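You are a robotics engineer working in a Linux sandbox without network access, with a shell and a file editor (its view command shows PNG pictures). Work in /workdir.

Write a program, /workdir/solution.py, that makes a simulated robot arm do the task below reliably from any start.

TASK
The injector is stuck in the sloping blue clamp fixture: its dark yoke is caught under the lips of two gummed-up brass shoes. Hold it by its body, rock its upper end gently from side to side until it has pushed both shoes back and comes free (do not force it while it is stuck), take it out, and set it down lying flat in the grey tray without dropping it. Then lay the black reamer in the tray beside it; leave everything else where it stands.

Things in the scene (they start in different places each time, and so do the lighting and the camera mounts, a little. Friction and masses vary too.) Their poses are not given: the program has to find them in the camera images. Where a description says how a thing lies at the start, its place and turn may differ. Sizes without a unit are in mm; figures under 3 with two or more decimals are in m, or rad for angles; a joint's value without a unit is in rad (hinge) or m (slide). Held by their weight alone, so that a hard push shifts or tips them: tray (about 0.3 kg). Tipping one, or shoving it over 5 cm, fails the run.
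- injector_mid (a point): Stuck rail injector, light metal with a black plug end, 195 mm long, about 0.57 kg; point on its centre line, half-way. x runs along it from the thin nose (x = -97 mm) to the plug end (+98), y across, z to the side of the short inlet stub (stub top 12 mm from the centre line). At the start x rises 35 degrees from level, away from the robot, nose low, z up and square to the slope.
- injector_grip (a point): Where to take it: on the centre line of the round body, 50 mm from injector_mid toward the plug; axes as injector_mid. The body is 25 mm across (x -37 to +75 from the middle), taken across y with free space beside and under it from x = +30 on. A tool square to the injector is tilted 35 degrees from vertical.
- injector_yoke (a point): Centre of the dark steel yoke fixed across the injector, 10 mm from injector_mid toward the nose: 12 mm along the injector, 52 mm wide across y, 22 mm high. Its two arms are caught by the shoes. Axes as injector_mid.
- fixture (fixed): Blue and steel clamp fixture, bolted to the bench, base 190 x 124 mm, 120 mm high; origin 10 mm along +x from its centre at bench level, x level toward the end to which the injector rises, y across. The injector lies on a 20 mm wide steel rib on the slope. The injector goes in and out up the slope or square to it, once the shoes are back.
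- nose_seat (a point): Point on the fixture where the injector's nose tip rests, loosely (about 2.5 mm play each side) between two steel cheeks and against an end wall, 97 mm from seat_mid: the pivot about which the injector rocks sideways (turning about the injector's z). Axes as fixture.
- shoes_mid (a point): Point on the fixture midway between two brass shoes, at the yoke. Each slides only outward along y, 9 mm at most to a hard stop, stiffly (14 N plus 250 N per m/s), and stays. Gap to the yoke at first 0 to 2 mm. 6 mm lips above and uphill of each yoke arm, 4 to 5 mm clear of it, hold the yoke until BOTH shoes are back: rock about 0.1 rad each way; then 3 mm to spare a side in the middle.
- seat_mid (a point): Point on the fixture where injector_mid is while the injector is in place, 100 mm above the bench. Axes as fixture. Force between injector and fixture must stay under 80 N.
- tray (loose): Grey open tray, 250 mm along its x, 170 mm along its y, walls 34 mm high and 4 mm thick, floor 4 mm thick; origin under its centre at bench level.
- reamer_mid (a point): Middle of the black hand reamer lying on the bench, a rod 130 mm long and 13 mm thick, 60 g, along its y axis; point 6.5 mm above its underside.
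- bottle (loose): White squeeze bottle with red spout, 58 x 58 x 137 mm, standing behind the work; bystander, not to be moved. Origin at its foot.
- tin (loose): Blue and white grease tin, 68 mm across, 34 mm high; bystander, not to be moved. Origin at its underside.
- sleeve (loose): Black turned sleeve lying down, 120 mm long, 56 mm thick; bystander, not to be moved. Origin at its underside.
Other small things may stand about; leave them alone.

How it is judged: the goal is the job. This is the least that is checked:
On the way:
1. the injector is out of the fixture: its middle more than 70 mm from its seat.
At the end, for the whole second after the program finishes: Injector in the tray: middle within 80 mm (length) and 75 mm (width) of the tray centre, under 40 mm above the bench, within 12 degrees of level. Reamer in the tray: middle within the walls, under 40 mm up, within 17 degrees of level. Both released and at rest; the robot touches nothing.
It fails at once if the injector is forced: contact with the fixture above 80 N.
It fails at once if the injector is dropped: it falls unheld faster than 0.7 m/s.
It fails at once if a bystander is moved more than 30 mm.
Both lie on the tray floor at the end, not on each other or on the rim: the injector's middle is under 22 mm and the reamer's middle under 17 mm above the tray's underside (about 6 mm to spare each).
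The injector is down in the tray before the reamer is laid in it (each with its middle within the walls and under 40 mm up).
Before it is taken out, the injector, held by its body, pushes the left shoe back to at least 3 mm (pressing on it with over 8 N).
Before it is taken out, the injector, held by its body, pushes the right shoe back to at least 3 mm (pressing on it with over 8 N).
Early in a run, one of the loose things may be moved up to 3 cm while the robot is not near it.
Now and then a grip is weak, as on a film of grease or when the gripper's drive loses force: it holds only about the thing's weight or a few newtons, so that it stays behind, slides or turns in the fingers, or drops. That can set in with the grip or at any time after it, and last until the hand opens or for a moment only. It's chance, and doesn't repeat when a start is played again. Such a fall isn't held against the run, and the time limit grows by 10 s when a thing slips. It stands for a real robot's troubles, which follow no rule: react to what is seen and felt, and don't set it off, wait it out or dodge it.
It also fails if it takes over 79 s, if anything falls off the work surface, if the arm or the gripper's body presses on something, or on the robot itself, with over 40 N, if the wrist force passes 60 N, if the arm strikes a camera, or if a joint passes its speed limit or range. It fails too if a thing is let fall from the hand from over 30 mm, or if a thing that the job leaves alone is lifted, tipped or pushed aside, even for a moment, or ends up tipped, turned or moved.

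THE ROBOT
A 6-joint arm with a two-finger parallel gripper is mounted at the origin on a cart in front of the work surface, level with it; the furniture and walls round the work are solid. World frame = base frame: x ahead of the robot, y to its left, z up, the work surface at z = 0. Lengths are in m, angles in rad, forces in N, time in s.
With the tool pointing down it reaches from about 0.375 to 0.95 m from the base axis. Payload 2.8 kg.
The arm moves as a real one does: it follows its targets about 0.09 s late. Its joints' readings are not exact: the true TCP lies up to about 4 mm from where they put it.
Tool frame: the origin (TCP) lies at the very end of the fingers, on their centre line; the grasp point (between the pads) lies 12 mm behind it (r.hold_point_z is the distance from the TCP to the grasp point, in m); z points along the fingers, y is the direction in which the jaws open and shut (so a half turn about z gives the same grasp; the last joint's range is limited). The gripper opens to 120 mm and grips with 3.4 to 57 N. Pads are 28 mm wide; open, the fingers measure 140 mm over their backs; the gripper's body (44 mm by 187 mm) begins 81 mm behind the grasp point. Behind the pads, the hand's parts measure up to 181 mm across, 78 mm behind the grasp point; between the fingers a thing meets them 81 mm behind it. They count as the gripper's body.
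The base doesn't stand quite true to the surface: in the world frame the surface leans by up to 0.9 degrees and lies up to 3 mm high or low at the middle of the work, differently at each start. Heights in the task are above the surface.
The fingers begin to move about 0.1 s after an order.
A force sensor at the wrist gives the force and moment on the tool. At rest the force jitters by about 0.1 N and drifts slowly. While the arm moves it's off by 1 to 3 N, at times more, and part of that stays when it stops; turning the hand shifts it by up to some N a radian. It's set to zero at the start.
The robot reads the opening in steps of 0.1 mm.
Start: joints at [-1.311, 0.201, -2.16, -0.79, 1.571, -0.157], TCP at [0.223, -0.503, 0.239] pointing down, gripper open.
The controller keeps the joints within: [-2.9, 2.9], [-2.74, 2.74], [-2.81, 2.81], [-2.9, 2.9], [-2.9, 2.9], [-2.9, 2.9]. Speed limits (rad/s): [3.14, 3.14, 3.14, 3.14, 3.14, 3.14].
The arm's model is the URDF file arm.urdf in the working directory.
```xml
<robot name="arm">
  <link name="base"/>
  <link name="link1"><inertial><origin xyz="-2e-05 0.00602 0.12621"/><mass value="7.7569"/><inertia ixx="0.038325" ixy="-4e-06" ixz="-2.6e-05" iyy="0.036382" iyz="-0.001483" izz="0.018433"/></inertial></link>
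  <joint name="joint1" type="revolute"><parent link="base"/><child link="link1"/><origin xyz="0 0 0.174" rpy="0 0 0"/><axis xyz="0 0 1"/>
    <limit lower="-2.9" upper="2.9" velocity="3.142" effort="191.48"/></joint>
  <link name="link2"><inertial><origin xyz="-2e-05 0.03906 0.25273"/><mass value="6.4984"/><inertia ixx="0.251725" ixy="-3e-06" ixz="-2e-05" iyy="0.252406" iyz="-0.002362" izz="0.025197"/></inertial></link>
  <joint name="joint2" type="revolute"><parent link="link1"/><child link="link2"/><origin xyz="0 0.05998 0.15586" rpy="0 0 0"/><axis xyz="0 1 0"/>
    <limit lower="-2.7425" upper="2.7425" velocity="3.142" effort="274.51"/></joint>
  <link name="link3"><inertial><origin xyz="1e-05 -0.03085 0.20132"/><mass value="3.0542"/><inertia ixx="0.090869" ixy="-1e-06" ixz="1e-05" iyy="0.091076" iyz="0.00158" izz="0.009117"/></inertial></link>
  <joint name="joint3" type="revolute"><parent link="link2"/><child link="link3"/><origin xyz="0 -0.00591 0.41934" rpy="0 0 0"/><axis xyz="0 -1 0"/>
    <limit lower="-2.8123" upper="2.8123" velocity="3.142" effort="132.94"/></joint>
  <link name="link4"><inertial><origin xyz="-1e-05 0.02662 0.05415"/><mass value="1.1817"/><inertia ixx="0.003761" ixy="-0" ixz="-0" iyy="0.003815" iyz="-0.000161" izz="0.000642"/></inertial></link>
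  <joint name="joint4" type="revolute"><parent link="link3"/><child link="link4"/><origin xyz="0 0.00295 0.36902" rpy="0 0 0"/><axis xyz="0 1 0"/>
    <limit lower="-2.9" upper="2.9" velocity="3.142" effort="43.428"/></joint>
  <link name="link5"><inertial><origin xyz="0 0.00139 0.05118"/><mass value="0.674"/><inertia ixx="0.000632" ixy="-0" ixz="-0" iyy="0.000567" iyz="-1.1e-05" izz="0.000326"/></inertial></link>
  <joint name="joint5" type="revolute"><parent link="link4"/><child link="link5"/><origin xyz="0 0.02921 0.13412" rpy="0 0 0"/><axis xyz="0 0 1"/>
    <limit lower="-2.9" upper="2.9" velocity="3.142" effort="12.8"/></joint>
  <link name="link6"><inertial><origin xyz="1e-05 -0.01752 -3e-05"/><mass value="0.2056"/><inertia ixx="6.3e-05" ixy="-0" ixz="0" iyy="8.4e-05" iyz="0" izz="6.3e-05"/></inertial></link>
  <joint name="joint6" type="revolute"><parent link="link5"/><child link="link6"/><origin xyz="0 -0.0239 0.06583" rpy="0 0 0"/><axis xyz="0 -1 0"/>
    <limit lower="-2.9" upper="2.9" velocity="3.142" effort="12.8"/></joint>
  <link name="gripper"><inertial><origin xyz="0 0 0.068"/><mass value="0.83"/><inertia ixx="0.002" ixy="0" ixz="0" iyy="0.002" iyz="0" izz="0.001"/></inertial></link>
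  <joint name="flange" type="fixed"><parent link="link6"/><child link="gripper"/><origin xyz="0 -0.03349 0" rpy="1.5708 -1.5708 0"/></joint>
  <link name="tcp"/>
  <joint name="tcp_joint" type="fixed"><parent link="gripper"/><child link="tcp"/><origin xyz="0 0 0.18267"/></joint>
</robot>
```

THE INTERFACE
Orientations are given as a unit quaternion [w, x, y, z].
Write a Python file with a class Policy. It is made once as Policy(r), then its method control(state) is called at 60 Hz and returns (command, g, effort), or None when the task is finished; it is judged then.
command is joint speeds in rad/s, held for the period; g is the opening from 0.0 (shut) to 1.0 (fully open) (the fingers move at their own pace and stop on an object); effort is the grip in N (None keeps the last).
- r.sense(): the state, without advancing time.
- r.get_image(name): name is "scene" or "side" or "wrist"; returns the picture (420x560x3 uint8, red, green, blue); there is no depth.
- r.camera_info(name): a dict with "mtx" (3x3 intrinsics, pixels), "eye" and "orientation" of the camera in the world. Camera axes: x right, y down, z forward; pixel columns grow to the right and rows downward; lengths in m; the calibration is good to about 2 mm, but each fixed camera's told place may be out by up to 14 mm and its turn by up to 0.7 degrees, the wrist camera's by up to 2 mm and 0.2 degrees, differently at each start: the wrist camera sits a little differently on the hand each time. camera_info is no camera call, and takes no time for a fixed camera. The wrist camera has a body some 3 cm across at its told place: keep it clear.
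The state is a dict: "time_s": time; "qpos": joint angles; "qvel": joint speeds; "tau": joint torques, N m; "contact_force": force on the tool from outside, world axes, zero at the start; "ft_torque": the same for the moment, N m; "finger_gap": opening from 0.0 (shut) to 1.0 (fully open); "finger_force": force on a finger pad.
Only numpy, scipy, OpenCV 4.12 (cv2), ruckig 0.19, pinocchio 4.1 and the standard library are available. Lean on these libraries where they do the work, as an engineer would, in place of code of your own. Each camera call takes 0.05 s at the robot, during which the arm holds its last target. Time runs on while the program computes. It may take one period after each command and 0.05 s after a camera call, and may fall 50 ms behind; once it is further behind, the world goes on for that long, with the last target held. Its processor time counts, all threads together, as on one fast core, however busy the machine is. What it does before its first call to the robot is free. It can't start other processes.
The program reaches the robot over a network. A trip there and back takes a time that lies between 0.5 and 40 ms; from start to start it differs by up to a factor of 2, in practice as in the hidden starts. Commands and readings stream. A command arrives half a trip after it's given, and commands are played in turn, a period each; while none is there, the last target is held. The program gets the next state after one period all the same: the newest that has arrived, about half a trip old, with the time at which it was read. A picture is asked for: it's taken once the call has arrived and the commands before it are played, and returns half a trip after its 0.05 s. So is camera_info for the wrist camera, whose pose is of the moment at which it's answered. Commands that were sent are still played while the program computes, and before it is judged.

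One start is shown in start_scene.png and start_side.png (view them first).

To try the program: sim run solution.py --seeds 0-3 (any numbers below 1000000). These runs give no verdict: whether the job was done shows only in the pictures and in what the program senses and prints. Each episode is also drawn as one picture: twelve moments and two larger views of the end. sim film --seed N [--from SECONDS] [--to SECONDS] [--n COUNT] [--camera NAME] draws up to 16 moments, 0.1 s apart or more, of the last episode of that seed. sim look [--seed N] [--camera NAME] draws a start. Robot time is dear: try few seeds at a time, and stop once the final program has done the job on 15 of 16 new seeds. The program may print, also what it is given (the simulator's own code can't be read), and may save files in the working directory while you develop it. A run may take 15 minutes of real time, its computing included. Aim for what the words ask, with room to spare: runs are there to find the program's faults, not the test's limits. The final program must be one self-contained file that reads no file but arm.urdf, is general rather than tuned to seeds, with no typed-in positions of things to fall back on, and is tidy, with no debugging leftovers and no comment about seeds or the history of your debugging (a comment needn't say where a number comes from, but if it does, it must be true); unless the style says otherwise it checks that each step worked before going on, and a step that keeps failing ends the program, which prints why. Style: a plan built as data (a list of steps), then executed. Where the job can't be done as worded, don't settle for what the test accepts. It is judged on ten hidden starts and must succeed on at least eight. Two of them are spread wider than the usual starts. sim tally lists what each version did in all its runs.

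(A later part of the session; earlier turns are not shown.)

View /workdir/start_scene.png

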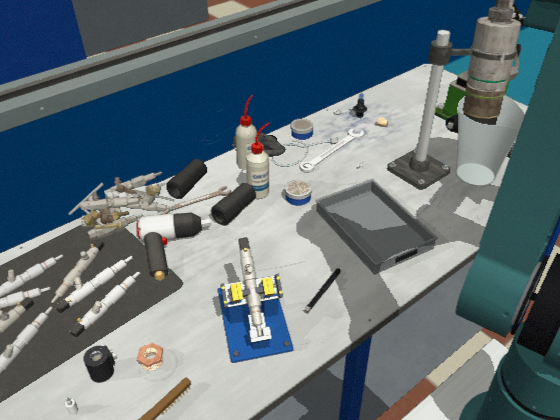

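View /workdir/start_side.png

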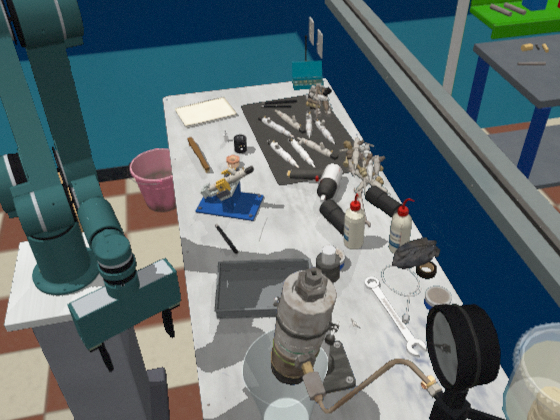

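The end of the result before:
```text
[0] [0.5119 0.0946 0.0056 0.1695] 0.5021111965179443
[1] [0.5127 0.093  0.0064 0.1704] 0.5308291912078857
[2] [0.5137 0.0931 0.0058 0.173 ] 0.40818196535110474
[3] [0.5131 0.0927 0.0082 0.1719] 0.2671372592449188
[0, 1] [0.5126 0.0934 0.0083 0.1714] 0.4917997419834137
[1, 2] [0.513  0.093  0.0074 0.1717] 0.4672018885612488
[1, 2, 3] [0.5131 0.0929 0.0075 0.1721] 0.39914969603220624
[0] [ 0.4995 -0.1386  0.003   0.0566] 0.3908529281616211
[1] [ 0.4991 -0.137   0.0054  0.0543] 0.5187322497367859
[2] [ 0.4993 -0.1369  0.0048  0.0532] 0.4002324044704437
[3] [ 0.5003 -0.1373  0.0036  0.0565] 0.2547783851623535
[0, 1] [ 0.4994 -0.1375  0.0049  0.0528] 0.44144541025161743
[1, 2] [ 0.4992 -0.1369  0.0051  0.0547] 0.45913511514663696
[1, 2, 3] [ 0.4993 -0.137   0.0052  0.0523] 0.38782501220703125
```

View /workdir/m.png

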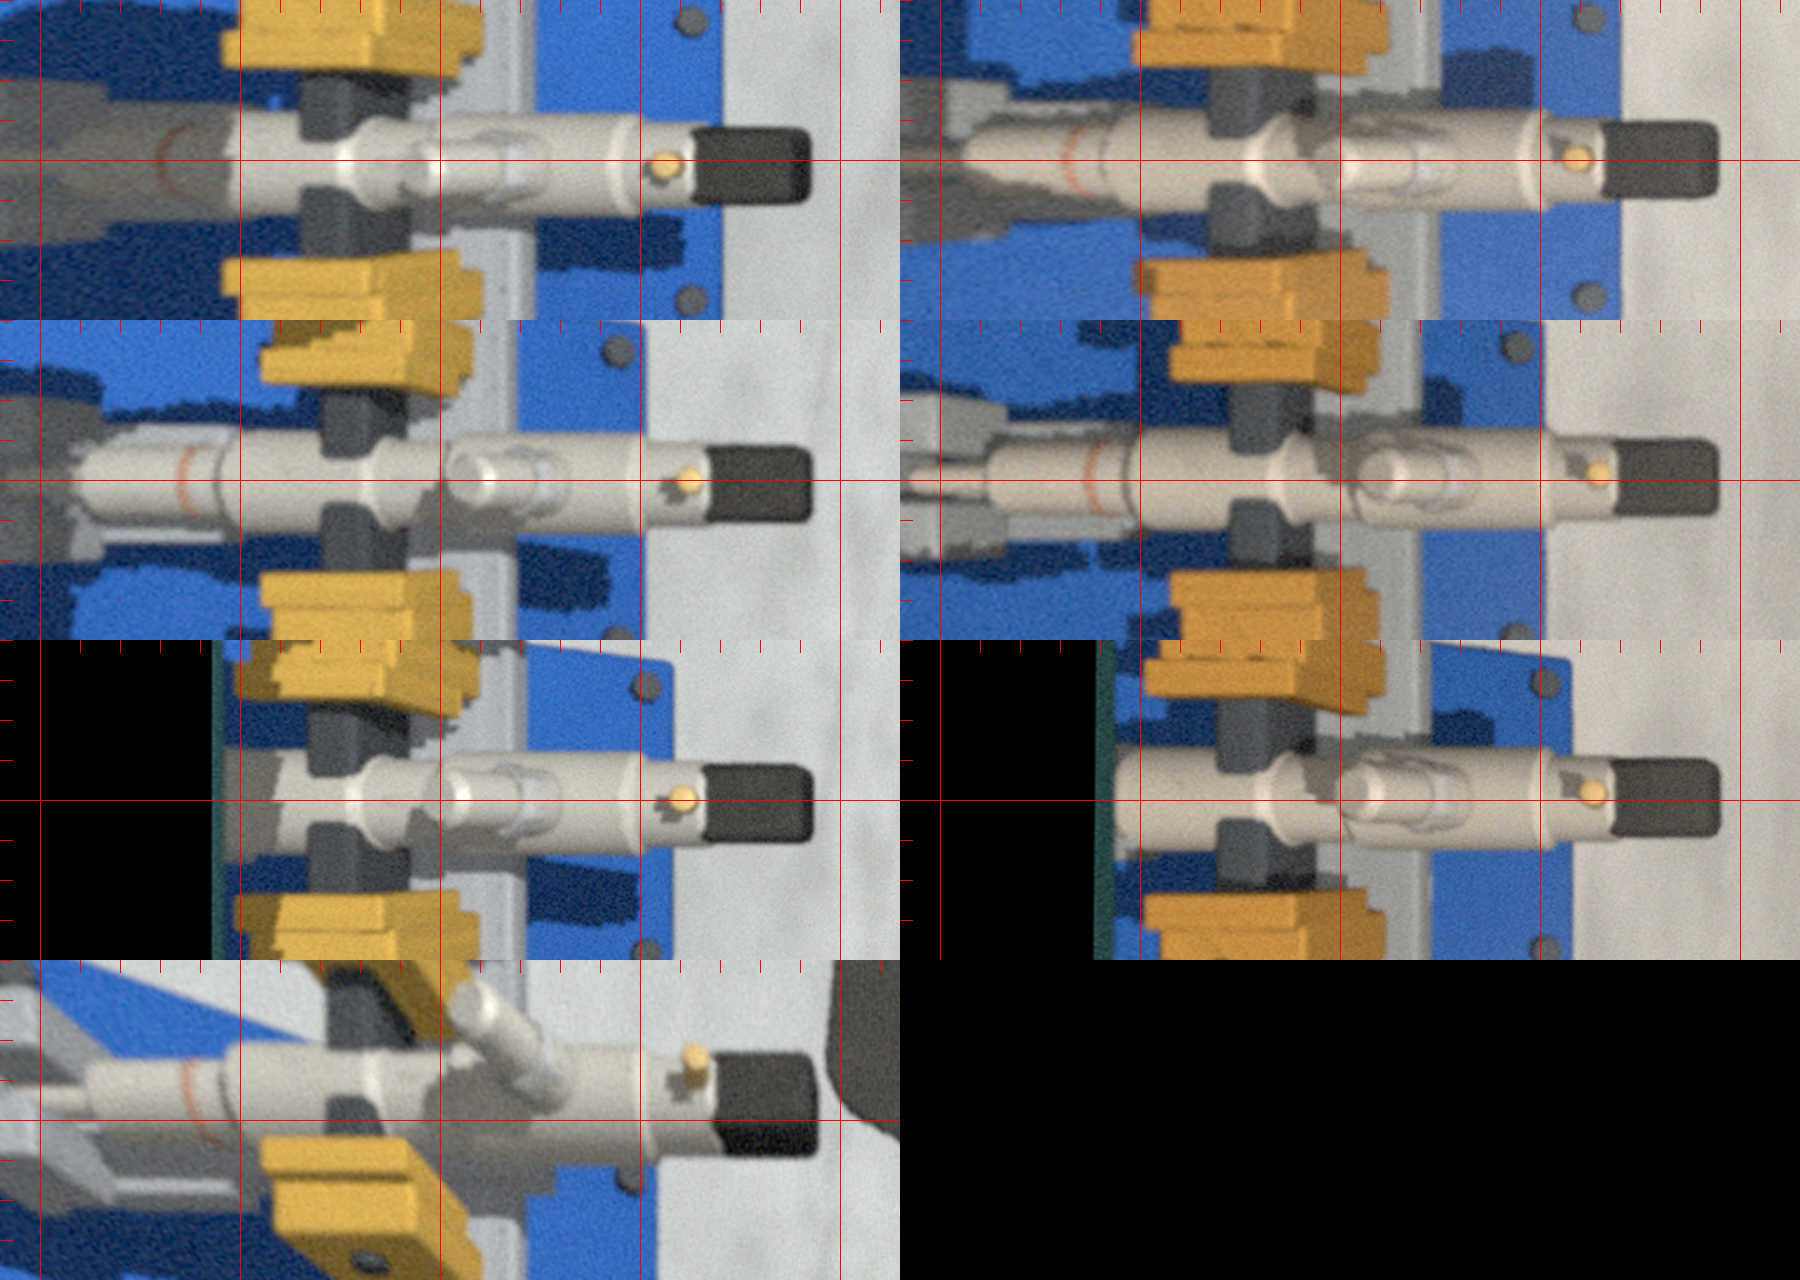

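```bash
cd /workdir; cat > dev/core.py <<'E'
"""Rock a stuck injector out of its clamp, lay it in the tray, then lay the reamer beside it.

A pose is (x, y, z, yaw, pitch, roll); positive pitch raises the x axis.  A hand pose of zero
angles has the fingers pointing down and the wrist camera on the +x side.
"""
from collections import namedtuple
from itertools import product

import cv2
import numpy as np
import pinocchio as pin
from scipy.spatial.transform import Rotation

cv2.setNumThreads(1)

DT = 1 / 60
JOINT_RANGE = np.array([2.9, 2.74, 2.81, 2.9, 2.9, 2.9])
MAX_OPENING = 0.120
FINGERS_DOWN = np.diag([1.0, -1.0, -1.0])
SEARCH_AREA = (0.31, 0.80, -0.42, 0.40)      # x and y limits of the bench in front of the robot

SLOPE = np.radians(35)
PLATE_TOP = 0.008                            # base plate of the fixture, above the bench
SEAT = np.array([0.004, 0.0, 0.092])         # injector's middle, from the centre of the plate's top
NOSE_X, YOKE_X, GRIP_X = -0.097, -0.010, 0.050
INJECTOR_RADIUS, REAMER_RADIUS = 0.0125, 0.0065
TRAY_HALF, TRAY_HEIGHT, TRAY_WALL = np.array([0.125, 0.085]), 0.034, 0.004


# ---------------------------------------------------------------- geometry

def pose_of(position, yaw=0.0, pitch=0.0, roll=0.0):
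    return np.r_[position, yaw, pitch, roll]


def rotation(pose):
    """Rotation matrix of a pose, or a stack of them for an array of poses."""
    cy, cp, cr = np.cos(pose[..., 3:6]).T
    sy, sp, sr = np.sin(pose[..., 3:6]).T
    columns = [[cy * cp, sy * cp, sp],
               [-cy * sp * sr - sy * cr, -sy * sp * sr + cy * cr, cp * sr],
               [-cy * sp * cr + sy * sr, -sy * sp * cr - cy * sr, cp * cr]]
    return np.array(columns).T


def to_world(pose, points):
    return np.asarray(points) @ rotation(pose).T + pose[:3]


def to_local(pose, points):
    return (np.asarray(points) - pose[:3]) @ rotation(pose)


def wrap(angle, period=2 * np.pi):
    return (angle + period / 2) % period - period / 2


def pose_from(matrix, position, near_yaw=0.0):
    yaw, pitch, roll = Rotation.from_matrix(matrix).as_euler("ZYX")
    return pose_of(position, near_yaw + wrap(yaw - near_yaw), -pitch, roll)


def shifted(pose, offset):
    return pose + np.r_[offset, 0.0, 0.0, 0.0]


def at_height(pose, z):
    return np.r_[pose[:2], z, pose[3:]]


def turned(pose, pivot, rotvec):
    turn = Rotation.from_rotvec(rotvec).as_matrix()
    return pose_from(turn @ rotation(pose), pivot + turn @ (pose[:3] - pivot), pose[3])


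def grid_points(low, high, step):
    axes = [np.linspace(a, b, int(np.ceil(abs(b - a) / step)) + 1) for a, b in zip(low, high)]
    return np.stack(np.meshgrid(*axes), -1).reshape(-1, len(axes))


# ---------------------------------------------------------------- vision

Edges = namedtuple("Edges", "channel contrast dark light signed weight")


class View:
    """A wrist picture as two feature images, blanked where the hand hides the scene."""

    def __init__(self, image, info, hand, opening):
        turn = Rotation.from_quat(info["orientation"], scalar_first=True).as_matrix()
        self.eye = np.asarray(info["eye"])
        self.matrix = info["mtx"] @ np.c_[turn.T, -turn.T @ self.eye]
        self.rgb = cv2.GaussianBlur(image.astype(np.float32), (0, 0), 0.8)
        red, green, blue = cv2.split(self.rgb)
        hidden = np.zeros(red.shape, np.uint8)
        hidden[-8:] = 1
        for side in (-1, 1):
            ys = side * (opening / 2 + np.array([-0.002, 0.013]))
            corners = list(product((-0.016, 0.016), ys, (-0.002, 0.085)))
            outline = cv2.convexHull(self.project(to_world(hand, corners)).astype(np.int32))
            cv2.fillConvexPoly(hidden, outline, 1)
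        blank = np.where(hidden, np.nan, 0).astype(np.float32)
        self.feature = {"light": np.log((red + green + blue) / 3 + 4) + blank,
                        "not blue": (red - blue) / (red + blue + 20) + blank}

    def project(self, points):
        pixels = points @ self.matrix[:, :3].T + self.matrix[:, 3]
        return pixels[:, :2] / pixels[:, 2:]

    def on_plane(self, pixel, z):
        ray = np.linalg.solve(self.matrix[:, :3], np.r_[pixel, 1.0])
        return self.eye + ray * (z - self.eye[2]) / ray[2]

    def sample(self, channel, poses, points):
        """Feature values at a thing's points, one row for each pose of the thing."""
        frames = np.concatenate([rotation(poses), poses[:, :3, None]], axis=2)
        cameras = self.matrix[:, :3] @ frames
        cameras[:, :, 3] += self.matrix[:, 3]
        points = np.c_[points, np.ones(len(points))].T.astype(np.float32)
        u, v, w = cameras.astype(np.float32).transpose(1, 0, 2) @ points
        return cv2.remap(self.feature[channel], u / w, v / w, cv2.INTER_LINEAR, borderValue=np.nan)


def edge(start, end, normal, count, reach, signed=True, weight=1.0):
    """Point pairs that straddle a straight edge; the normal points from dark to light."""
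    points, step = np.linspace(start, end, count), reach * np.array(normal)
    return np.c_[points - step, points + step, np.full(count, signed), np.full(count, weight)]


def edges(channel, contrast, parts):
    rows = np.vstack(parts)
    return Edges(channel, contrast, rows[:, :3], rows[:, 3:6], rows[:, 6] > 0,
                 (rows[:, 7] / rows[:, 7].sum()).astype(np.float32))


def box_side(half, axis, side, z, count, reach, **options):
    """One side of a level rectangle that is dark inside."""
    normal, along = side * np.eye(3)[axis], np.eye(3)[1 - axis] * (half[1 - axis] - 0.008)
    middle = normal * half[axis] + [0, 0, z]
    return edge(middle - along, middle + along, normal, count, reach, **options)


SIDES = list(product((0, 1), (-1, 1)))


def plate_edges(reach, _eye=None):
    count = 8 if reach > 0.003 else 20
    return edges("not blue", 0.3, [box_side((0.095, 0.062), *s, 0, count, reach) for s in SIDES])


def tray_edges(reach, eye=None):
    """The tray's outline and, given the camera's place in the tray's frame, its inner edges."""
    if eye is None:
        return edges("light", 0.4, [box_side(TRAY_HALF, *s, TRAY_HEIGHT, 10, reach) for s in SIDES])
    inner, parts = TRAY_HALF - TRAY_WALL, []
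    for axis, side in SIDES:
        from_outside = side * eye[axis] > TRAY_HALF[axis]
        lines = [(TRAY_HALF, 0.0 if from_outside else TRAY_HEIGHT, True, 2.0),
                 (inner, TRAY_HEIGHT, False, 0.5),
                 (TRAY_HALF, TRAY_HEIGHT, False, 0.5) if from_outside else (inner, TRAY_WALL, False, 1.0)]
        parts += [box_side(half, axis, side, z, 8, reach, signed=signed, weight=weight)
                  for half, z, signed, weight in lines]
    return edges("light", 0.3, parts)


def reamer_edges(reach, _eye=None):
    """The black part of the reamer, along x; its bright square tip is at +x."""
    parts = [edge((-0.060, s * 0.006, 0), (0.048, s * 0.005, 0), (0, s, 0), 12, reach) for s in (-1, 1)]
    parts += [edge((x, -0.002, 0), (x, 0.002, 0), (np.sign(x), 0, 0), 2, reach, weight=1.5)
              for x in (-0.065, 0.055)]
    return edges("light", 1.0, parts)


def injector_edges(reach, _eye=None):
    """The dark plug and yoke against their surroundings and against the light body."""
    parts = [edge((0.098, -0.005, 0), (0.098, 0.005, 0), (1, 0, 0), 3, reach),
             edge((0.073, -0.006, 0.007), (0.073, 0.006, 0.007), (-1, 0, 0), 4, reach)]
    for s in (-1, 1):
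        parts += [edge((0.078, s * 0.0095, 0), (0.093, s * 0.0095, 0), (0, s, 0), 4, reach),
                  edge((-0.016, s * 0.016, 0), (-0.016, s * 0.023, 0), (-1, 0, 0), 2, reach),
                  edge((-0.004, s * 0.016, 0), (-0.004, s * 0.023, 0), (1, 0, 0), 2, reach),
                  edge((-0.013, s * 0.026, 0), (-0.007, s * 0.026, 0), (0, s, 0), 2, reach),
                  edge((-0.013, s * 0.008, 0.01), (-0.007, s * 0.008, 0.01), (0, -s, 0), 2, reach),
                  edge((0.005, s * 0.0125, 0), (0.050, s * 0.0125, 0), (0, s, 0), 4, reach, False, 0.5),
                  edge((-0.050, s * 0.0125, 0), (-0.025, s * 0.0125, 0), (0, s, 0), 3, reach, False, 0.5)]
        parts += [[[0.086, 0, 0, x, s * 0.004, 0.005, 1, 0.7]] for x in (-0.060, -0.035, 0.045, 0.060)]
        parts += [[[YOKE_X, s * 0.019, 0, x, 0, 0.005, 1, 0.7]] for x in (-0.035, 0.045)]
    return edges("light", 0.7, parts)


def match(model, view, poses):
    """How well each pose's edges show in the view, at most 1."""
    step = view.sample(model.channel, poses, model.light) - view.sample(model.channel, poses, model.dark)
    step = np.tanh(cv2.patchNaNs(step, 0) / np.float32(model.contrast))
    return np.where(model.signed, step, np.abs(step)) @ model.weight


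def scan(model, views, z, yaws, count=1, cell=0.004):
    """Slide a model over a plan of the bench at height z; returns the best separate poses."""
    x0, x1, y0, y1 = SEARCH_AREA
    rim, rows, cols = int(0.16 / cell), int((x1 - x0) / cell), int((y1 - y0) / cell)
    height = z + np.median(model.dark[:, 2])
    to_plane = np.array([[0, cell, x0 - rim * cell], [cell, 0, y0 - rim * cell], [0, 0, height], [0, 0, 1]])
    plan = np.full((rows + 2 * rim, cols + 2 * rim), np.nan, np.float32)
    for view in views:
        part = cv2.warpPerspective(view.feature[model.channel], view.matrix @ to_plane, plan.shape[::-1],
                                   flags=cv2.WARP_INVERSE_MAP | cv2.INTER_LINEAR, borderValue=np.nan)
        plan = np.where(np.isnan(plan), part / model.contrast, plan)
    scores = np.zeros((len(yaws), rows, cols), np.float32)
    for score, yaw in zip(scores, yaws):
        turn = pose_of(np.zeros(3), yaw)
        dark, light = (np.rint(to_world(turn, p)[:, :2] / cell).astype(int) + rim
                       for p in (model.dark, model.light))
        for (i, j), (k, m), signed, weight in zip(dark, light, model.signed, model.weight):
            step = cv2.patchNaNs(plan[k:k + rows, m:m + cols] - plan[i:i + rows, j:j + cols], 0)
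            score += weight * np.tanh(step if signed else np.abs(step))
    best, best_yaw, poses = scores.max(0), scores.argmax(0), []
    for _ in range(count):
        i, j = np.unravel_index(best.argmax(), best.shape)
        poses.append(pose_of([x0 + i * cell, y0 + j * cell, z], yaws[best_yaw[i, j]]))
        cv2.circle(best, (int(j), int(i)), int(0.02 / cell), -1.0, -1)
    return poses


def fit(shape, views, pose, spread, reaches, first=600):
    """Cross-entropy search for the pose near a guess that fits all views; returns (pose, match)."""
    rng = np.random.default_rng(0)
    spread = np.r_[spread, 0.0]
    scatter, count = np.diag(spread), first
    for reach in reaches:
        models = [shape(reach, to_local(pose, view.eye)) for view in views]
        for _ in range(6):
            poses = pose + rng.standard_normal((count, 6)) @ scatter
            poses[0] = pose
            scores = np.mean([match(m, v, poses) for m, v in zip(models, views)], axis=0)
            elite = poses[np.argsort(-scores)[:14]]
            pose, count = elite[0], 140
            covariance = (elite - pose).T @ (elite - pose) / len(elite) + np.diag(0.02 * spread) ** 2
            variances, axes = np.linalg.eigh(covariance)
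            scatter = (axes * np.sqrt(variances.clip(0))).T
    return pose, float(scores.max())


def best_fit(shape, views, guesses, spread, reaches):
    return max((fit(shape, views, g, spread, reaches) for g in guesses), key=lambda result: result[1])


def red_caps(view, z=0.13):
    """Where red patches stand if they are the caps of bottles."""
    red, green, blue = cv2.split(view.rgb)
    mask = (red > 2.6 * np.maximum(green, blue)) & (red > 35)
    _, _, stats, centres = cv2.connectedComponentsWithStats(mask.astype(np.uint8))
    return [view.on_plane(c, z) for c, s in zip(centres[1:], stats[1:]) if s[cv2.CC_STAT_AREA] > 120]
E
cat > dev/e.py <<'E'
import sys,pickle,time; sys.path.insert(0,'dev')
from core import *
np.set_printoptions(precision=4,suppress=True,linewidth=170)
m=pin.buildModelFromUrdf('arm.urdf');d=m.createData();f=m.getFrameId('tcp')
def V(s):
    pin.framesForwardKinematics(m,d,s[3]['qpos']);T=d.oMf[f]
    return View(s[1],s[2],pose_from(T.rotation@FINGERS_DOWN,T.translation),s[3]['finger_gap']*.12)
def draw(v,items,k=1.5):
    im=cv2.convertScaleAbs(v.rgb,alpha=1.5); im[np.isnan(v.feature['light'])]+=np.uint8([60,0,0]); im=cv2.resize(im,None,fx=k,fy=k)
    for sh,p in items:
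        M=sh(.0015,to_local(p,v.eye))
        for a,b in zip(v.project(to_world(p,M.dark)),v.project(to_world(p,M.light))):
            if np.linalg.norm(a-b)<12: cv2.circle(im,tuple(((a+b+1)/2*k-.5).round().astype(int).tolist()),1,(0,255,0),-1)
    return im
if __name__=='__main__':
  O=[]
  for fn in ('data/s_000.pkl','data/s_001.pkl'):
    S,L=pickle.load(open(fn,'rb')); W=[V(s) for s in S if s[0]=='wrist']
    t=time.process_time()
    def T(n,*a):
        global t; print(n,*a,'%.3f s'%(time.process_time()-t)); t=time.process_time()
    fx,s=best_fit(plate_edges,W[:1],scan(plate_edges(.005),W[:1],.008,np.radians(np.arange(-60,61,5))),[.004,.004,0,.03,0],[.004,.002]);T('fx',fx,s)
    fx,s=fit(plate_edges,W[1:3],fx,[.004,.004,.004,.03,0],[.004,.0012]);T('fx',fx,s)
    tr,s=best_fit(tray_edges,W[:1],scan(tray_edges(.006),W[:1],0,np.radians(np.arange(-90,90,4)),3),[.006,.006,0,.03,0],[.004,.002]);T('tr',tr,s)
    G=scan(reamer_edges(.005),W[:1],.0065,np.radians(np.arange(-90,90,6)),4)
    for g in G: print(fit(reamer_edges,W[:1],g,[.005,.005,0,.05,0],[.004]))
    rm,s=best_fit(reamer_edges,W[:1],G,[.005,.005,0,.05,0],[.004]);T('rm',rm,s)
    print(red_caps(W[0]))
    g=pose_of(to_world(fx,SEAT),fx[3],SLOPE)
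    for VV in ([0],[1],[2],[1,2],[1,2,3],[1,2,3,4],[1,4]):
        if max(VV)>=len(W): continue
        ij,s=fit(injector_edges,[W[i] for i in VV],g,[.004,.004,.004,.02,.0],[.004,.002]);T('ij',VV,to_local(fx,ij[:3]),ij[3]-fx[3],ij[4],s)
    O+=[np.hstack([draw(w,[(plate_edges,fx),(tray_edges,tr),(reamer_edges,rm),(injector_edges,ij)]) for w in (W[0],W[2])])]
  cv2.imwrite('m.png',np.vstack(O)[...,::-1])
E
OMP_NUM_THREADS=1 python3 dev/e.py
```

View /workdir/m.png

```text
fx [0.512  0.0939 0.008  0.1782 0.     0.    ] 0.624061644077301 0.067 s
fx [0.5124 0.0926 0.0117 0.1727 0.     0.    ] 0.39919450879096985 0.016 s
tr [ 0.6192 -0.168   0.     -0.097   0.      0.    ] 0.6318092942237854 0.220 s
(array([ 0.6367, -0.0171,  0.0065, -0.3231,  0.    ,  0.    ]), 0.8943006992340088)
(array([ 0.6366, -0.017 ,  0.0065, -0.3246,  0.    ,  0.    ]), 0.8939571380615234)
(array([ 0.6367, -0.017 ,  0.0065, -0.3258,  0.    ,  0.    ]), 0.8938649296760559)
(array([ 0.7628,  0.0349,  0.0065, -1.2122,  0.    ,  0.    ]), 0.6298825740814209)
rm [ 0.6367 -0.0171  0.0065 -0.3231  0.      0.    ] 0.8943006992340088 0.087 s
[array([ 0.7887, -0.0655,  0.13  ])]
ij [0] [0.0052 0.0033 0.0809] -0.016884695065478433 0.6108652381980153 0.5369300246238708 0.017 s
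ij [1] [ 0.0084 -0.0005  0.0709] -0.013631467711464312 0.6108652381980153 0.6244544982910156 0.011 s
ij [2] [0.0088 0.0001 0.079 ] -0.0025030500642182762 0.6108652381980153 0.6280799508094788 0.011 s
ij [1, 2] [ 0.0086 -0.      0.0767] -0.008517561698179632 0.6108652381980153 0.5999006032943726 0.020 s
ij [1, 2, 3] [0.0078 0.0001 0.0792] -0.007593973329272363 0.6108652381980153 0.6006879210472107 0.027 s
ij [1, 2, 3, 4] [0.0061 0.0004 0.0874] -0.004158418613051579 0.6108652381980153 0.5400985479354858 0.033 s
ij [1, 4] [0.0064 0.0008 0.0879] -0.01467499216657428 0.6108652381980153 0.5086653232574463 0.018 s
fx [ 0.4997 -0.1374  0.008   0.0544  0.      0.    ] 0.47597289085388184 0.055 s
fx [ 0.4983 -0.1375  0.0111  0.0514  0.      0.    ] 0.3223702311515808 0.016 s
tr [ 0.4849  0.227   0.     -0.0455  0.      0.    ] 0.6192979216575623 0.153 s
(array([0.518 , 0.0847, 0.0065, 0.6848, 0.    , 0.    ]), 0.8677281737327576)
(array([0.5052, 0.0744, 0.0065, 0.703 , 0.    , 0.    ]), 0.7283018231391907)
(array([0.5416, 0.1058, 0.0065, 0.7426, 0.    , 0.    ]), 0.6371064186096191)
(array([ 0.6114,  0.2522,  0.0065, -1.5978,  0.    ,  0.    ]), 0.5314921736717224)
rm [0.518  0.0847 0.0065 0.6848 0.     0.    ] 0.8677281737327576 0.091 s
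[]
ij [0] [ 0.008  -0.0045  0.075 ] 0.02198599261868834 0.6108652381980153 0.3965038061141968 0.015 s
ij [1] [ 0.009  -0.0001  0.0769] 0.0032937501916016354 0.6108652381980153 0.5762191414833069 0.011 s
ij [2] [0.0095 0.0017 0.0804] -0.002143658111243084 0.6108652381980153 0.5991246104240417 0.011 s
ij [1, 2] [0.0085 0.0008 0.0828] 0.007986061090511455 0.6108652381980153 0.5775432586669922 0.026 s
ij [1, 2, 3] [0.0091 0.0014 0.0797] 0.0010848659479345338 0.6108652381980153 0.5950462222099304 0.028 s
```

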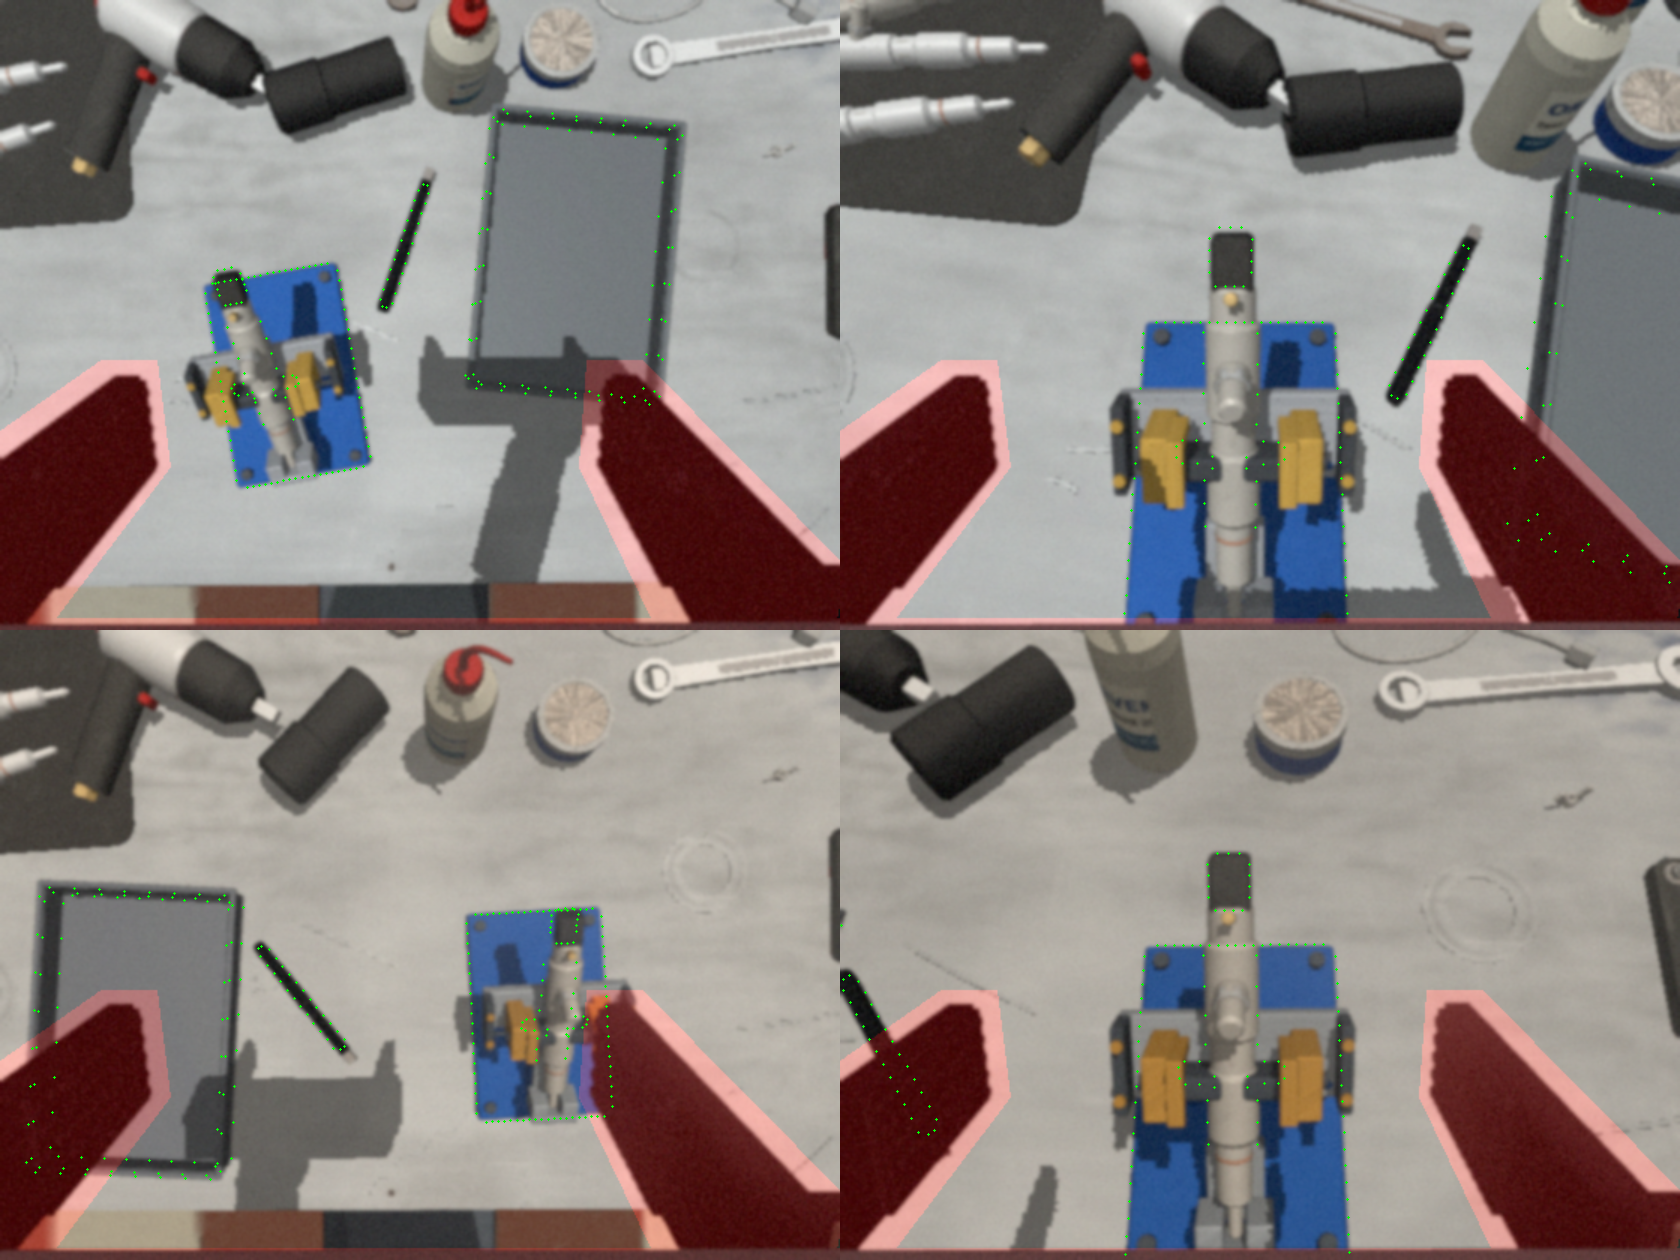

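```bash
cd /workdir; python3 - <<'E'
s=open('dev/core.py').read()
s=s.replace('''        self.feature = {"light": np.log((red + green + blue) / 3 + 4) + blank,
                        "not blue": (red - blue) / (red + blue + 20) + blank}''','''        grey = (red + green + blue) / 3
        self.feature = {"light": np.log(grey + 4) + blank,
                        "not blue": (red - blue) / np.percentile(grey[::4, ::4], 75) + blank}''')
s=s.replace('red > 2.6 * np','red > 2.0 * np')
open('dev/core.py','w').write(s)
E
cat > dev/f.py <<'E'
from e import *
from scipy.optimize import least_squares
S,L=pickle.load(open('data/s_000.pkl','rb')); W=[V(s) for s in S if s[0]=='wrist']
fx,s=fit(plate_edges,W[1:3],pose_of([.512,.093,.008],.17),[.004,.004,.004,.03,0],[.004,.0012]);print(fx,s)
# plug: rounded-box silhouette through support points
def sil(v,p):
    c=to_world(fx,[p[0],p[1],p[2]]); ps=pose_of(c,fx[3],SLOPE)
    r=.002; pts=np.array(list(product((-p[3]+r,-r),(-p[4]+r,p[4]-r),(-p[5]+r,p[5]-r))))
    return v.project(to_world(ps,pts)), r*431.6/np.linalg.norm(c-v.eye)
obs=[]
for v in W[1:]:
    p0=[.004+.098*np.cos(SLOPE),0,.092+.098*np.sin(SLOPE),.025,.0095,.0095]
    c=v.project(to_world(pose_of(to_world(fx,SEAT),fx[3],SLOPE),[[.086,0,0]]))[0]
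    g=cv2.resize(v.rgb.mean(2),None,fx=4,fy=4,interpolation=cv2.INTER_CUBIC)
    n,lab=cv2.connectedComponents((g<72).astype(np.uint8)); yy,xx=np.nonzero(lab==lab[int(c[1]*4),int(c[0]*4)])
    P=(np.c_[xx,yy]+.5)/4-.5; print(len(P)/16)
    ax=np.diff(v.project(to_world(pose_of(to_world(fx,SEAT),fx[3],SLOPE),[[.07,0,0],[.09,0,0]])),axis=0)[0]; a0=np.arctan2(ax[1],ax[0])
    A=a0+np.radians([-90,-45,0,45,90]); D=np.c_[np.cos(A),np.sin(A)]
    obs.append((v,D,(P@D.T).max(0)))
def res(p):
    o=[]
    for v,D,h in obs:
        P,r=sil(v,p); o+=list((P@D.T).max(0)+r-h)
    return np.array(o)
r=least_squares(res,p0,x_scale=.001);print(r.x,r.fun, 'mid',r.x[:3]-.098*np.array([np.cos(SLOPE),0,np.sin(SLOPE)]))
# plan views at two heights
O=[]
for v in (W[1],W[4],W[2]):
    s=.0004; R=rotation(fx)
    A=np.vstack([np.c_[-R[:,1]*s,-R[:,0]*s,np.r_[fx[:2],0]+R[:,0]*.2+R[:,1]*.02],[0,0,1]])
    O.append(cv2.convertScaleAbs(cv2.warpPerspective(v.rgb,v.matrix@A,(600,800),flags=cv2.WARP_INVERSE_MAP|cv2.INTER_CUBIC),alpha=1.7))
tr,s=fit(tray_edges,W[:1],pose_of([.6192,-.168,0],-.097),[.006,.006,0.006,.03,0],[.004,.002,.0015]);print(tr,s)
v=W[0];s=.0004;R=rotation(tr)
A=np.vstack([np.c_[-R[:,1]*s,-R[:,0]*s,np.r_[tr[:2],0.034]+R[:,0]*.16+R[:,1]*.12],[0,0,1]])
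o=cv2.convertScaleAbs(cv2.warpPerspective(v.rgb,v.matrix@A,(600,800),flags=cv2.WARP_INVERSE_MAP|cv2.INTER_CUBIC),alpha=1.7)
cv2.rectangle(o,(88,88),(512,712),(255,0,0)); O[2]=o
cv2.imwrite('m.png',np.hstack(O)[...,::-1])
E
OMP_NUM_THREADS=1 python3 dev/f.py
```

View /workdir/m.png

```text
[0.5121 0.0926 0.0132 0.1684 0.     0.    ] 0.42598748207092285
55216.75
1077.0
1948.25
22991.875
[0.0945 0.003  0.0631 0.234  0.0601 0.0414] [-190.2003    5.2765   -0.896    26.1527 -197.6935   68.439    19.1695  -24.568    19.4382   61.8448   84.7768   24.7021  -24.3296   26.9598   78.3095    0.8335
   -8.6348  -29.6033   23.5988   -7.3425] mid [0.0142 0.003  0.0069]
[ 0.6181 -0.1672  0.0093 -0.0937  0.      0.    ] 0.5641157627105713
```

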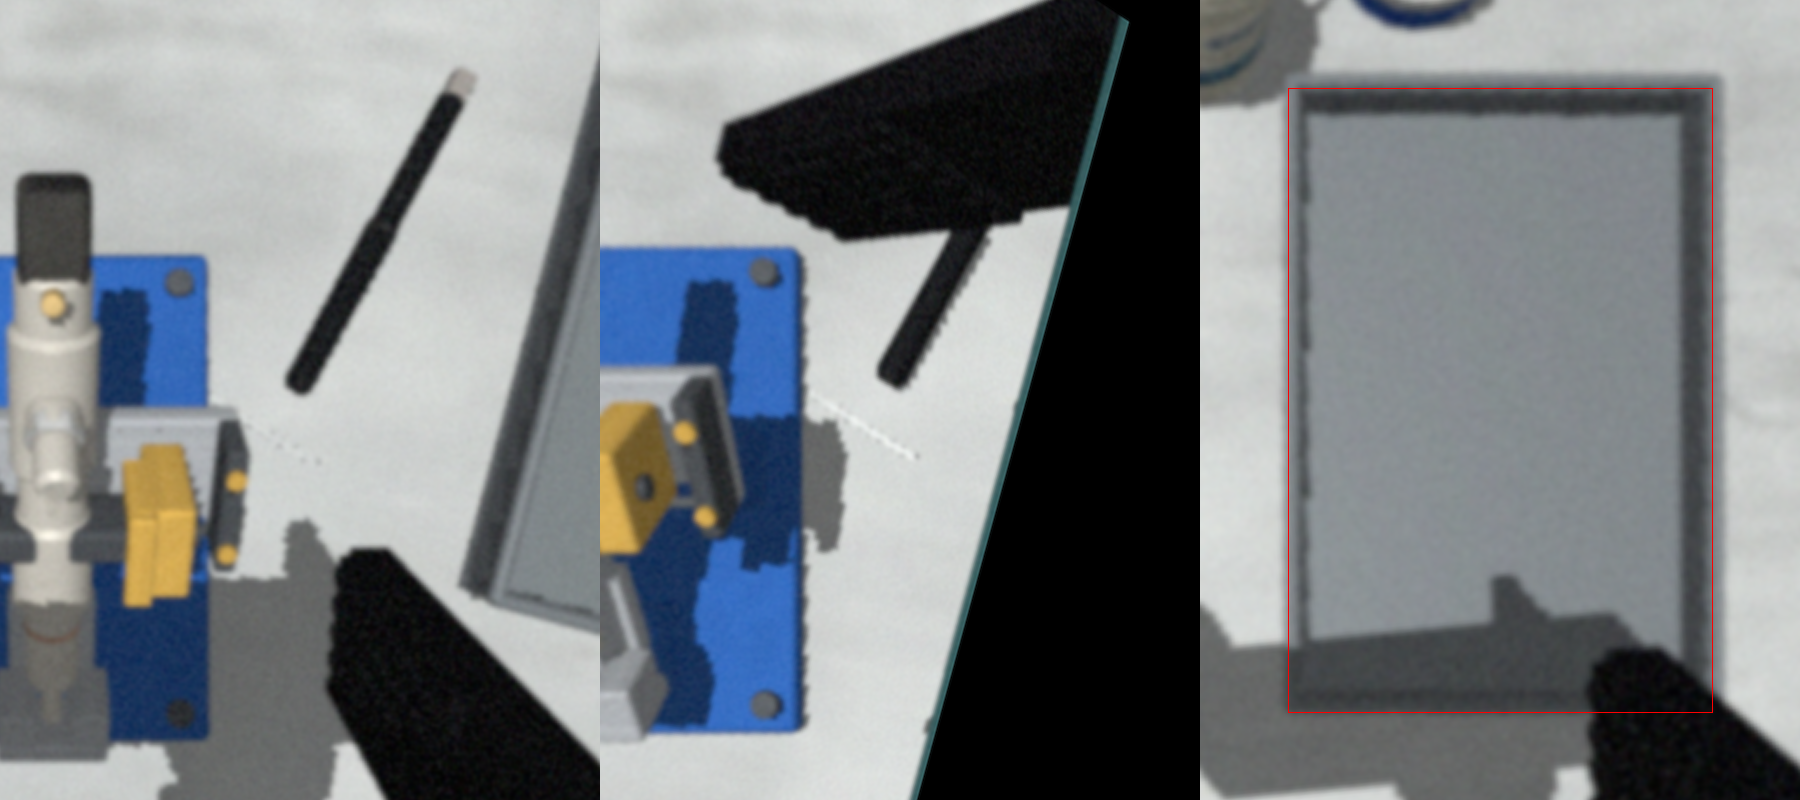

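```bash
cd /workdir; cat > dev/g.py <<'E'
from e import *
from scipy.optimize import minimize
S,L=pickle.load(open('data/s_000.pkl','rb')); W=[V(s) for s in S if s[0]=='wrist']
for sh,VV,p0,re in ((plate_edges,W[1:3],[.512,.093,.008,.17],.0012),(plate_edges,W[1:2],[.512,.093,.008,.17],.0012),(plate_edges,[W[1],W[4]],[.512,.093,.008,.17],.0012),(tray_edges,W[:1],[.6192,-.168,0,-.097],.002)):
  print()
  for z in np.arange(-.002,.018,.002):
    f=lambda p:-np.mean([match(sh(re,to_local(pose_of(p0[:3],p0[3]),v.eye)),v,pose_of([p[0],p[1],z],p[2])[None])[0] for v in VV])
    c=np.array([p0[0],p0[1],p0[3]]);r=minimize(f,c,method='Nelder-Mead',options=dict(initial_simplex=c+np.vstack([np.zeros(3),np.diag([.002,.002,.01])]),xatol=1e-5))
    print('%.3f'%z,r.x,-r.fun)
v=W[1]; print(v.rgb[150,207:220].round().T, v.rgb[150,342:355].round().T)
print(S[3][1][150,207:220].T)
E
OMP_NUM_THREADS=1 python3 dev/g.py
```

```text

-0.002 [0.5158 0.0935 0.1728] 0.35643959045410156
0.000 [0.5147 0.0933 0.1732] 0.3881296217441559
0.002 [0.514  0.0932 0.1729] 0.42934250831604004
0.004 [0.5133 0.0931 0.173 ] 0.4738084673881531
0.006 [0.5132 0.093  0.1718] 0.4977022707462311
0.008 [0.5129 0.0929 0.1712] 0.5026662349700928
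0.010 [0.513  0.093  0.1728] 0.4886209964752197
0.012 [0.5126 0.0928 0.1719] 0.4557899236679077
0.014 [0.5115 0.0925 0.1709] 0.41060417890548706
0.016 [0.5109 0.0922 0.1726] 0.37567031383514404

-0.002 [0.5142 0.0931 0.1739] 0.38699814677238464
0.000 [0.5131 0.093  0.1757] 0.4528416097164154
0.002 [0.5128 0.0929 0.1724] 0.5215135216712952
0.004 [0.5128 0.0929 0.1723] 0.5643218755722046
0.006 [0.5129 0.0929 0.1719] 0.5840119123458862
0.008 [0.5129 0.093  0.1711] 0.5821073651313782
0.010 [0.513  0.0932 0.1718] 0.5635416507720947
0.012 [0.513  0.093  0.1734] 0.5217415690422058
0.014 [0.5129 0.093  0.172 ] 0.45528167486190796
0.016 [0.5111 0.0926 0.1696] 0.3998083174228668

-0.002 [0.5145 0.0945 0.1628] 0.28506165742874146
0.000 [0.5155 0.0942 0.1693] 0.3406367897987366
0.002 [0.5152 0.094  0.1723] 0.4004913866519928
0.004 [0.5147 0.0939 0.1708] 0.4592187702655792
0.006 [0.5143 0.0937 0.1707] 0.5231411457061768
0.008 [0.5141 0.0933 0.1721] 0.5539951324462891
0.010 [0.5141 0.093  0.173 ] 0.5435711741447449
0.012 [0.5136 0.0926 0.1758] 0.5045600533485413
0.014 [0.5133 0.0919 0.1824] 0.4547894597053528
0.016 [0.5123 0.0905 0.1751] 0.4181610345840454

-0.002 [ 0.6197 -0.1682 -0.0954] 0.6248109936714172
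0.000 [ 0.6193 -0.168  -0.0953] 0.6320022940635681
0.002 [ 0.6184 -0.1678 -0.0928] 0.6384948492050171
0.004 [ 0.6184 -0.1677 -0.0941] 0.6445558667182922
0.006 [ 0.6179 -0.1676 -0.096 ] 0.6493263244628906
0.008 [ 0.6179 -0.1674 -0.0937] 0.6506999135017395
0.010 [ 0.618  -0.1669 -0.0943] 0.6485450267791748
0.012 [ 0.618  -0.1665 -0.0951] 0.6418634653091431
0.014 [ 0.618  -0.1662 -0.0951] 0.6302146911621094
0.016 [ 0.6178 -0.1659 -0.0948] 0.6103501319885254
[[115. 116. 115. 115. 112. 101.  77.  50.  34.  31.  33.  34.  33.]
 [116. 117. 116. 116. 114. 104.  87.  71.  64.  64.  65.  66.  65.]
 [116. 117. 116. 115. 113. 110. 106. 105. 110. 114. 117. 118. 117.]] [[ 31.  31.  30.  31.  41.  64.  91. 109. 115. 116. 117. 118. 119.]
 [ 62.  62.  60.  58.  61.  75.  95. 110. 117. 118. 118. 119. 120.]
 [110. 110. 109. 103.  96.  94. 101. 110. 115. 117. 118. 118. 119.]]
[[115 117 113 116 113 105  79  49  28  29  33  38  24]
 [117 117 115 117 116 106  87  70  61  63  63  70  60]
 [117 118 116 114 113 111 105 106 110 114 118 119 114]]
```

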